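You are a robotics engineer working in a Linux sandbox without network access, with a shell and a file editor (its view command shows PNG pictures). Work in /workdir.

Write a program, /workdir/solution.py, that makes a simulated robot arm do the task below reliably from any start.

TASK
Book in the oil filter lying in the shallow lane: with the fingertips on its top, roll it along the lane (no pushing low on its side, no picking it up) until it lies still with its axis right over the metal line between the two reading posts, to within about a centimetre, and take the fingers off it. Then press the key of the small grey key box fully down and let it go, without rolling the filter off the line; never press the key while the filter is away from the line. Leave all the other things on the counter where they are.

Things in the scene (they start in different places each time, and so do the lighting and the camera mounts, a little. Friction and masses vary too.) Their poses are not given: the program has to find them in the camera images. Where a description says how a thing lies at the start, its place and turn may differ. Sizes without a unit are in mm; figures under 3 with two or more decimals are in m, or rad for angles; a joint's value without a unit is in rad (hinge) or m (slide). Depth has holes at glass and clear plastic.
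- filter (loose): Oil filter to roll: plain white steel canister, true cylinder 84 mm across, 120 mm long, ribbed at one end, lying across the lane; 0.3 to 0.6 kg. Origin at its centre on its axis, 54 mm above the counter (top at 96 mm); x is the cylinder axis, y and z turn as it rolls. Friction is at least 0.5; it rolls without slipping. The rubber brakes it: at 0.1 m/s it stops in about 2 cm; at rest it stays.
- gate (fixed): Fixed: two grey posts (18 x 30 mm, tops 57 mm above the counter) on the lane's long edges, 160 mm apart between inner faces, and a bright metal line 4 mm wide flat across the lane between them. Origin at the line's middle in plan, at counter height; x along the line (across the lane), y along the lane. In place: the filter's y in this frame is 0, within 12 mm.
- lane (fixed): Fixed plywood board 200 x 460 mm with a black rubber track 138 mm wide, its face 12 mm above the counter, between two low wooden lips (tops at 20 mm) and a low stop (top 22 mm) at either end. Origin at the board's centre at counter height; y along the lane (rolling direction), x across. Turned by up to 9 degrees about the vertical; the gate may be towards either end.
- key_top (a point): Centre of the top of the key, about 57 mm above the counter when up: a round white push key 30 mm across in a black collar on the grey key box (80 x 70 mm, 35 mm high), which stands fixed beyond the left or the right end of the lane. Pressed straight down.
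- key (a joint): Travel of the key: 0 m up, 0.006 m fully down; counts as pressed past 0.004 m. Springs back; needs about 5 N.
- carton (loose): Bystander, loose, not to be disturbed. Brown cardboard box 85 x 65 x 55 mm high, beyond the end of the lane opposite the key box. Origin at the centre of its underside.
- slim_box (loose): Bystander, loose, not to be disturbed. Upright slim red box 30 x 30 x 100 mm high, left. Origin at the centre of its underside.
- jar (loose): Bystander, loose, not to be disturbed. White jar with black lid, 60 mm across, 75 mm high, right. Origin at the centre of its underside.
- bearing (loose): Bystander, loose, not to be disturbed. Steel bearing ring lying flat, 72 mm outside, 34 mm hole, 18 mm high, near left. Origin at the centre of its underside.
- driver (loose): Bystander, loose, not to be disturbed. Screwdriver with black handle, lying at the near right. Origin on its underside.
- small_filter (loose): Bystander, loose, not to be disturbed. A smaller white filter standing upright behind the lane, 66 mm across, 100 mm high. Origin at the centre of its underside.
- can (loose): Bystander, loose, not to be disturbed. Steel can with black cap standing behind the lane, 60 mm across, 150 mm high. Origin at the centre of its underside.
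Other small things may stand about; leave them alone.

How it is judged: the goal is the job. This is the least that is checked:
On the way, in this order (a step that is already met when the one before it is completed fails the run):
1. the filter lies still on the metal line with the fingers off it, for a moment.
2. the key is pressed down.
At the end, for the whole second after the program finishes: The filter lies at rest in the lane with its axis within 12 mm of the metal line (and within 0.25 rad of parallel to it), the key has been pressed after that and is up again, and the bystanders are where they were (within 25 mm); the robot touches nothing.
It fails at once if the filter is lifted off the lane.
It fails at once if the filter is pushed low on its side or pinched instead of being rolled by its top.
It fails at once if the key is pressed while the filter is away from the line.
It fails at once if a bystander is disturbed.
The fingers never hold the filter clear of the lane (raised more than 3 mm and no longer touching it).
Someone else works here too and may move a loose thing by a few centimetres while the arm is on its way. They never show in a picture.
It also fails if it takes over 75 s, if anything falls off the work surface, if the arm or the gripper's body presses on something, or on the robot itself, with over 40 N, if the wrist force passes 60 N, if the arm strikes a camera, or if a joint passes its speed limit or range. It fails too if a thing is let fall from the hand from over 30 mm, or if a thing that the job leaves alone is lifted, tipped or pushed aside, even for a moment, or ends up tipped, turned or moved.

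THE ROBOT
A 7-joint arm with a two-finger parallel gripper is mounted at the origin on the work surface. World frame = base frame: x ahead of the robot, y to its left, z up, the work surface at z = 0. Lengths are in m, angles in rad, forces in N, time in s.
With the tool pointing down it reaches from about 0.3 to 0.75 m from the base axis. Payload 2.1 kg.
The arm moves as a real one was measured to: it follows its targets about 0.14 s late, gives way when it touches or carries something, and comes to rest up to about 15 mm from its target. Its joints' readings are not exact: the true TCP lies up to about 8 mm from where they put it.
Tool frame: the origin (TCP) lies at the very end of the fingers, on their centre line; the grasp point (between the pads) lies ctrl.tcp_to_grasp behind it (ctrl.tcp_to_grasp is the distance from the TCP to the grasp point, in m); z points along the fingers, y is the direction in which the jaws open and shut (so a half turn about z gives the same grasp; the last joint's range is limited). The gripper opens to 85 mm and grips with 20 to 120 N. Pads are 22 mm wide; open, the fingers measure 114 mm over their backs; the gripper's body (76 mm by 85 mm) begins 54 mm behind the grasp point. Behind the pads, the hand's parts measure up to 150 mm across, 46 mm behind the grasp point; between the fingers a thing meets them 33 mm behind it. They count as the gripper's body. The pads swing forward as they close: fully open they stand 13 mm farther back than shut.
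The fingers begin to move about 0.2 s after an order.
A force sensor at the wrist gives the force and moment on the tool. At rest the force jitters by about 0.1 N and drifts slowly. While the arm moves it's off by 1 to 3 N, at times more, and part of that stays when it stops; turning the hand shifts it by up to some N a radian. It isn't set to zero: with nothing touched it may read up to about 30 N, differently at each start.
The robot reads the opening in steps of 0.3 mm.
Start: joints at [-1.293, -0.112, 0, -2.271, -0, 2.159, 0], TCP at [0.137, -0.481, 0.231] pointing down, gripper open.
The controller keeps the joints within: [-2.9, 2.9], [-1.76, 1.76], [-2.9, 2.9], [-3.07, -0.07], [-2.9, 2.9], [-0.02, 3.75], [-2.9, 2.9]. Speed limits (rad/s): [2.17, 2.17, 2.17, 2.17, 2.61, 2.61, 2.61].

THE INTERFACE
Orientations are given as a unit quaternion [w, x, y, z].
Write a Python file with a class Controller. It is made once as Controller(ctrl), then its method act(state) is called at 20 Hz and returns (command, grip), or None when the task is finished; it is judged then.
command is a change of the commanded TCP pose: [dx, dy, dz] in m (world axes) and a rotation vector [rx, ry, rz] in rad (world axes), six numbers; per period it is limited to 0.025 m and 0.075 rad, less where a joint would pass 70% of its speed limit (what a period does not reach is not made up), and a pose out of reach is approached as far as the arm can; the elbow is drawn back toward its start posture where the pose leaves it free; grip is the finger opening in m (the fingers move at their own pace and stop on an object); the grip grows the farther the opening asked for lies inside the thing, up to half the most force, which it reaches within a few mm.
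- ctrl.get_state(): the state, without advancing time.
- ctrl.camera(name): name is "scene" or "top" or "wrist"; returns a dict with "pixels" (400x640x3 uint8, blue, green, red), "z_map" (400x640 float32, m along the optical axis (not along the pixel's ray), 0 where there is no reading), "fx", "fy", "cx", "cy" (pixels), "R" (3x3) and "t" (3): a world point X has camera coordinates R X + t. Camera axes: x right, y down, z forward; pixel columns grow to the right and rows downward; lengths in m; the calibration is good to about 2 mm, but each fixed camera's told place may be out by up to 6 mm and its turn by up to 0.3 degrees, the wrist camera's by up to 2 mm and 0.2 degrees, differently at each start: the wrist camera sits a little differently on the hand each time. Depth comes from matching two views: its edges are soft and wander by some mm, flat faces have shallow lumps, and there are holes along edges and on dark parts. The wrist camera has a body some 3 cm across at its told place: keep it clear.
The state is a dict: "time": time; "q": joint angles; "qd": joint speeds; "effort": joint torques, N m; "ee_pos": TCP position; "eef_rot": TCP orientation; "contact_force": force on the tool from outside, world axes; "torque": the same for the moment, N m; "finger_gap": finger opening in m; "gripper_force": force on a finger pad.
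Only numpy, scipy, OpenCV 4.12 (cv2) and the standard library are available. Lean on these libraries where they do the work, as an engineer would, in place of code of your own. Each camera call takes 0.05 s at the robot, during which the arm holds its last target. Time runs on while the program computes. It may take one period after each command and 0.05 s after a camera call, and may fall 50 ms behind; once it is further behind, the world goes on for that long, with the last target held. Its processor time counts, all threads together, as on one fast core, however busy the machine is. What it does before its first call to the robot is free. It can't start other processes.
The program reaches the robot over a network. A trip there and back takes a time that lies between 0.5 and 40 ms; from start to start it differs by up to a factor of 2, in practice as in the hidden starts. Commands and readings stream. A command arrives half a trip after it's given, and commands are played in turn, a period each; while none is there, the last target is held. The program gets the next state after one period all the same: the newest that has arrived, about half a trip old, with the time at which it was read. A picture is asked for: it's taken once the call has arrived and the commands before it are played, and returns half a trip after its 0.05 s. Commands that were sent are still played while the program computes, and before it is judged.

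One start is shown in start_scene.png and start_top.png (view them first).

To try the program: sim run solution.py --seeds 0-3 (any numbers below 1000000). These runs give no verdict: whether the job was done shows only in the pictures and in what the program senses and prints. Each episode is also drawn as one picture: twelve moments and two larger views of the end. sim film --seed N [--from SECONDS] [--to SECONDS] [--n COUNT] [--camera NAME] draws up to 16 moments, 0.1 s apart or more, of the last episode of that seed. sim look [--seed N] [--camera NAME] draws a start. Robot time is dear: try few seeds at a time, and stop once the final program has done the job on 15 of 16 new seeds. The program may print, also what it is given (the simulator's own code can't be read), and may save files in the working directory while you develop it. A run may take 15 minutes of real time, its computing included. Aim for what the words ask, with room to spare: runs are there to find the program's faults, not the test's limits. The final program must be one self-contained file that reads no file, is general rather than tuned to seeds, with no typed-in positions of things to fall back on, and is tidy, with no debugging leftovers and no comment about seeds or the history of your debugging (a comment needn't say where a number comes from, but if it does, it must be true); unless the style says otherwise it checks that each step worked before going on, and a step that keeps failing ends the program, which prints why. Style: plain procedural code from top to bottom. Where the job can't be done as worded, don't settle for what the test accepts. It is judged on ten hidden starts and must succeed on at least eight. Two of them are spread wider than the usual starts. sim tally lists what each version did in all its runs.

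View /workdir/start_scene.png

View /workdir/start_top.png

```bash
cd /workdir; ls -la; sim --help; sim run --help; sim look --help; sim film --help; nproc; python3 -V
```

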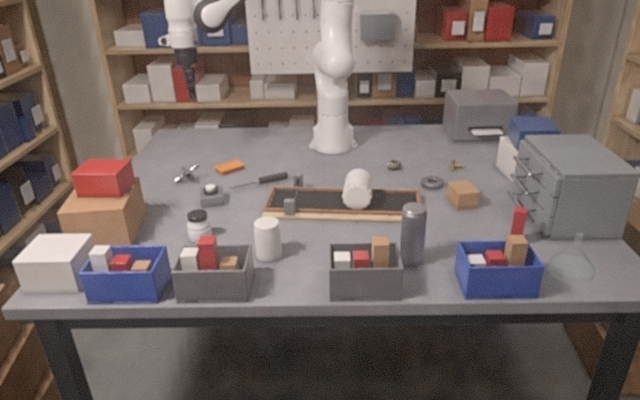

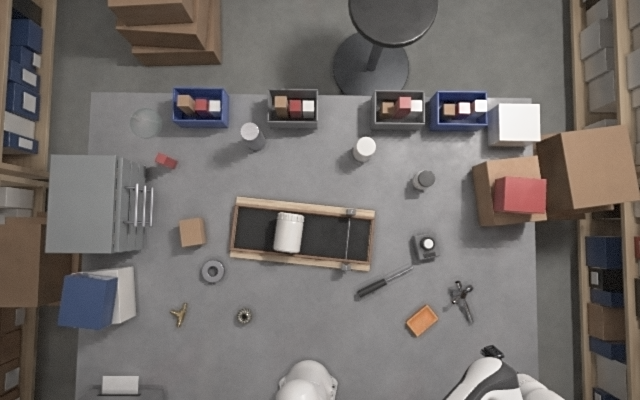

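```text
total 688
drwxr-xr-x  3 agent agent   4096 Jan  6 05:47 .
drwxr-xr-x 23 root  root    4096 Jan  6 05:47 ..
drwxr-xr-x  2 agent agent   4096 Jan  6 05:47 pics
-rw-r--r--  1 agent agent 367893 Jan  1  1970 start_scene.png
-rw-r--r--  1 agent agent 321582 Jan  1  1970 start_top.png
usage: sim [-h] {run,look,film,tally} ...

positional arguments:
  {run,look,film,tally}

options:
  -h, --help            show this help message and exit
usage: sim run [-h] [--seeds SEEDS] [--film] program

positional arguments:
  program

options:
  -h, --help     show this help message and exit
  --seeds SEEDS
  --film
usage: sim look [-h] [--seed SEED] [--camera CAMERA]

options:
  -h, --help       show this help message and exit
  --seed SEED
  --camera CAMERA
usage: sim film [-h] [--seed SEED] [--from START] [--to STOP] [--n N]
                [--camera CAMERA]

options:
  -h, --help       show this help message and exit
  --seed SEED
  --from START
  --to STOP
  --n N
  --camera CAMERA
4
Python 3.13.15
```

```bash
cd /workdir; mkdir -p d; cat > cap.py <<'E'
import numpy as np, pickle, os, time
class Controller:
    def __init__(s, ctrl):
        s.c=ctrl
    def act(s, st):
        d={n:s.c.camera(n) for n in ("top","scene","wrist")}
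        d['top2']=s.c.camera('top')
        d['st']=st
        n=len(os.listdir('d'))
        pickle.dump(d,open(f'd/c{n}.pkl','wb'))
        print(st, s.c.tcp_to_grasp, [a for a in dir(s.c) if a[0]!='_'])
        for k in ("top","scene","wrist"):
            print(k,{a:b for a,b in d[k].items() if a not in('pixels','z_map')})
        return None
E
sim run cap.py --seeds 0-3; sim tally; ls pics d
```

```text
seed 0: ran (1.62 s)
  peaks (forces smoothed over 0.04 s; joint_speed as a share of its limit): {'wrist_N': 0.07, 'joint_speed': 0.0}
  printed:
    {'time': 0.0, 'q': array([-1.29300116e+00, -1.10831027e-01,  2.80149173e-05, -2.27067141e+00,
           -1.80302860e-08,  2.15911019e+00,  2.13527980e-06]), 'qd': array([-1.24920386e-03, -4.45267602e-04, -1.17849210e-03,  1.31226963e-05,
            4.41693316e-04,  1.62750867e-03,  6.89399544e-05]), 'effort': array([-1.70848947e-02, -2.62539018e+01, -9.84038496e-02,  2.25427672e+01,
            5.77996554e-01,  2.48366280e+00, -5.94583546e-02]), 'ee_pos': array([ 0.13711947, -0.48078674,  0.2309808 ]), 'eef_rot': array([-2.18686669e-04,  7.98204415e-01, -6.02386569e-01, -2.92360810e-04]), 'contact_force': array([  5.40949697,  10.53161253, -17.64903405]), 'torque': array([ 0.35772706, -0.01743494,  0.0980117 ]), 'gripper_force': 0.0, 'finger_gap': 0.085312} 0.0187 ['MotionError', 'camera', 'get_state', 'tcp_to_grasp']
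    top {'fx': 404.48196476890286, 'fy': 404.48196476890286, 'cx': 318.32817587535556, 'cy': 200.6389548915596, 'R': array([[-0.00735139, -0.99997157,  0.0016805 ],
           [-0.99681595,  0.00719473, -0.07941163],
           [ 0.07939728, -0.00225893, -0.99684049]]), 't': array([-0.02548314,  0.59363296,  1.29502117])}
    scene {'fx': 507.9457610199577, 'fy': 507.9457610199577, 'cx': 323.4981660668269, 'cy': 203.30349796261956, 'R': array([[ 0.00227543,  0.99997498,  0.00669796],
           [ 0.47878542,  0.00479095, -0.87791888],
           [-0.87792901,  0.00520453, -0.47876254]]), 't': array([ 0.01127596, -0.22314573,  1.97619795])}
    wrist {'fx': 448.37567274791604, 'fy': 448.37567274791604, 'cx': 324.9073568530788, 'cy': 202.1367341078655, 'R': array([[ 9.61885821e-01,  2.73450910e-01, -5.16459549e-04],
           [ 2.60599262e-01, -9.16103626e-01,  3.04700133e-01],
           [ 8.28473979e-02, -2.93221326e-01, -9.52448194e-01]]), 't': array([-0.01168296, -0.51651945,  0.22702644])}
seed 1: ran (1.62 s)
  peaks (forces smoothed over 0.04 s; joint_speed as a share of its limit): {'wrist_N': 0.07, 'joint_speed': 0.0}
  printed:
    {'time': 0.0, 'q': array([-1.29299986e+00, -1.10829839e-01,  2.62069756e-05, -2.27067270e+00,
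            3.48186119e-07,  2.15911361e+00, -4.27144834e-07]), 'qd': array([-1.05876851e-03,  3.83700218e-05,  1.30610700e-03,  1.13972893e-03,
            6.05164310e-04,  6.39000487e-04,  4.42037531e-04]), 'effort': array([-1.51033345e-02, -2.62391571e+01, -9.13155395e-02,  2.25603192e+01,
            5.91130937e-01,  2.48932580e+00, -5.96892168e-02]), 'ee_pos': array([ 0.1371194 , -0.48078707,  0.23097992]), 'eef_rot': array([-2.18602196e-04,  7.98204975e-01, -6.02385827e-01, -2.91829139e-04]), 'contact_force': array([ 1.60550688, -9.94415457, -4.54845358]), 'torque': array([ 0.02644589, -0.01522355,  0.03210213]), 'gripper_force': 0.0, 'finger_gap': 0.085312} 0.0187 ['MotionError', 'camera', 'get_state', 'tcp_to_grasp']
    top {'fx': 404.48196476890286, 'fy': 404.48196476890286, 'cx': 318.32817587535556, 'cy': 200.6389548915596, 'R': array([[-0.02012714, -0.99979299, -0.00297955],
           [-0.99591642,  0.02031125, -0.08796557],
           [ 0.08800788,  0.00119689, -0.99611906]]), 't': array([-0.00271796,  0.5891946 ,  1.31244591])}
    scene {'fx': 507.9457610199577, 'fy': 507.9457610199577, 'cx': 323.4981660668269, 'cy': 203.30349796261956, 'R': array([[ 0.02387726,  0.99967674,  0.00873428],
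           [ 0.46278492, -0.00330848, -0.88646442],
           [-0.88614897,  0.02520843, -0.46271432]]), 't': array([-0.00836807, -0.22281324,  1.96496734])}
    wrist {'fx': 448.37567274791604, 'fy': 448.37567274791604, 'cx': 324.9073568530788, 'cy': 202.1367341078655, 'R': array([[ 9.61885821e-01,  2.73450910e-01, -5.16459549e-04],
           [ 2.60599262e-01, -9.16103626e-01,  3.04700133e-01],
           [ 8.28473979e-02, -2.93221326e-01, -9.52448194e-01]]), 't': array([-0.01168279, -0.51651909,  0.22702513])}
seed 2: ran (1.63 s)
  peaks (forces smoothed over 0.04 s; joint_speed as a share of its limit): {'wrist_N': 0.07, 'joint_speed': 0.0}
  printed:
    {'time': 0.0, 'q': array([-1.29299811e+00, -1.10829794e-01,  2.70407661e-05, -2.27067153e+00,
           -1.06226342e-06,  2.15911465e+00,  4.36826622e-07]), 'qd': array([ 8.64889130e-04,  5.57966125e-04,  6.80473805e-04, -9.36284245e-04,
            4.44401383e-04, -2.54856438e-05,  3.94805752e-05]), 'effort': array([-1.73508946e-02, -2.62526911e+01, -1.13352645e-01,  2.25426064e+01,
            5.82036019e-01,  2.48466350e+00, -7.54070681e-02]), 'ee_pos': array([ 0.13712059, -0.48078755,  0.23098052]), 'eef_rot': array([-2.17444583e-04,  7.98205726e-01, -6.02384832e-01, -2.91346457e-04]), 'contact_force': array([ -0.4032511 ,  -3.86822071, -15.12039206]), 'torque': array([ 0.07147843, -0.22824649,  0.05564771]), 'gripper_force': 0.0, 'finger_gap': 0.085312} 0.0187 ['MotionError', 'camera', 'get_state', 'tcp_to_grasp']
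    top {'fx': 404.48196476890286, 'fy': 404.48196476890286, 'cx': 318.32817587535556, 'cy': 200.6389548915596, 'R': array([[ 0.01459003, -0.99962327,  0.02324748],
           [-0.99631935, -0.01649804, -0.08411637],
           [ 0.08446822, -0.02193465, -0.99618472]]), 't': array([-0.03806326,  0.59566805,  1.31852276])}
    scene {'fx': 507.9457610199577, 'fy': 507.9457610199577, 'cx': 323.4981660668269, 'cy': 203.30349796261956, 'R': array([[ 1.34894415e-05,  9.99788790e-01, -2.05517783e-02],
           [ 4.74801146e-01, -1.80938818e-02, -8.79907088e-01],
           [-8.80093104e-01, -9.74613844e-03, -4.74701107e-01]]), 't': array([ 0.02943119, -0.23636303,  1.98712846])}
    wrist {'fx': 448.37567274791604, 'fy': 448.37567274791604, 'cx': 324.9073568530788, 'cy': 202.1367341078655, 'R': array([[ 9.61885774e-01,  2.73451076e-01, -5.16458219e-04],
           [ 2.60599392e-01, -9.16103482e-01,  3.04700455e-01],
           [ 8.28475383e-02, -2.93221622e-01, -9.52448091e-01]]), 't': array([-0.01168494, -0.5165178 ,  0.22702489])}
seed 3: ran (1.6 s)
  peaks (forces smoothed over 0.04 s; joint_speed as a share of its limit): {'wrist_N': 0.07, 'joint_speed': 0.0}
  printed:
    {'time': 0.0, 'q': array([-1.29299937e+00, -1.10830028e-01,  2.57459319e-05, -2.27067168e+00,
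            2.09299981e-06,  2.15911293e+00,  8.45617687e-07]), 'qd': array([ 0.00018511,  0.00081499, -0.00035696, -0.00063307, -0.00018653,
           -0.00114189, -0.00013035]), 'effort': array([-2.38119086e-03, -2.62463946e+01, -1.05654605e-01,  2.25291408e+01,
            5.81652684e-01,  2.49322169e+00, -5.66119370e-02]), 'ee_pos': array([ 0.1371198 , -0.48078723,  0.23098042]), 'eef_rot': array([-2.19042467e-04,  7.98204309e-01, -6.02386710e-01, -2.91166129e-04]), 'contact_force': array([ 4.94181135, -0.07348623,  0.35677939]), 'torque': array([-0.00536217, -0.06556251,  0.03729507]), 'gripper_force': 0.0, 'finger_gap': 0.085312} 0.0187 ['MotionError', 'camera', 'get_state', 'tcp_to_grasp']
    top {'fx': 404.48196476890286, 'fy': 404.48196476890286, 'cx': 318.32817587535556, 'cy': 200.6389548915596, 'R': array([[ 0.02340097, -0.99969902, -0.00736616],
           [-0.99809876, -0.022942  , -0.05720605],
           [ 0.05701984,  0.00869083, -0.99833522]]), 't': array([-0.0176355 ,  0.57248438,  1.33499567])}
    scene {'fx': 507.9457610199577, 'fy': 507.9457610199577, 'cx': 323.4981660668269, 'cy': 203.30349796261956, 'R': array([[ 3.88969666e-03,  9.99968842e-01, -6.86920084e-03],
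           [ 4.76824659e-01, -7.89272256e-03, -8.78962997e-01],
           [-8.78989826e-01,  1.43495084e-04, -4.76840502e-01]]), 't': array([ 0.02760258, -0.23930869,  1.98671924])}
    wrist {'fx': 448.37567274791604, 'fy': 448.37567274791604, 'cx': 324.9073568530788, 'cy': 202.1367341078655, 'R': array([[ 9.61885829e-01,  2.73450882e-01, -5.16461203e-04],
           [ 2.60599209e-01, -9.16103538e-01,  3.04700444e-01],
           [ 8.28474732e-02, -2.93221629e-01, -9.52448094e-01]]), 't': array([-0.01168374, -0.51651881,  0.22702545])}
4 run
version 1, cap.py: 4 runs, on seeds 0-3; peak wrist force 0 N, highest fall 0 mm, largest shift of a thing to be left alone 0 mm
The program as it stands hasn't run.
d:
c0.pkl
c1.pkl
c2.pkl
c3.pkl

pics:
```

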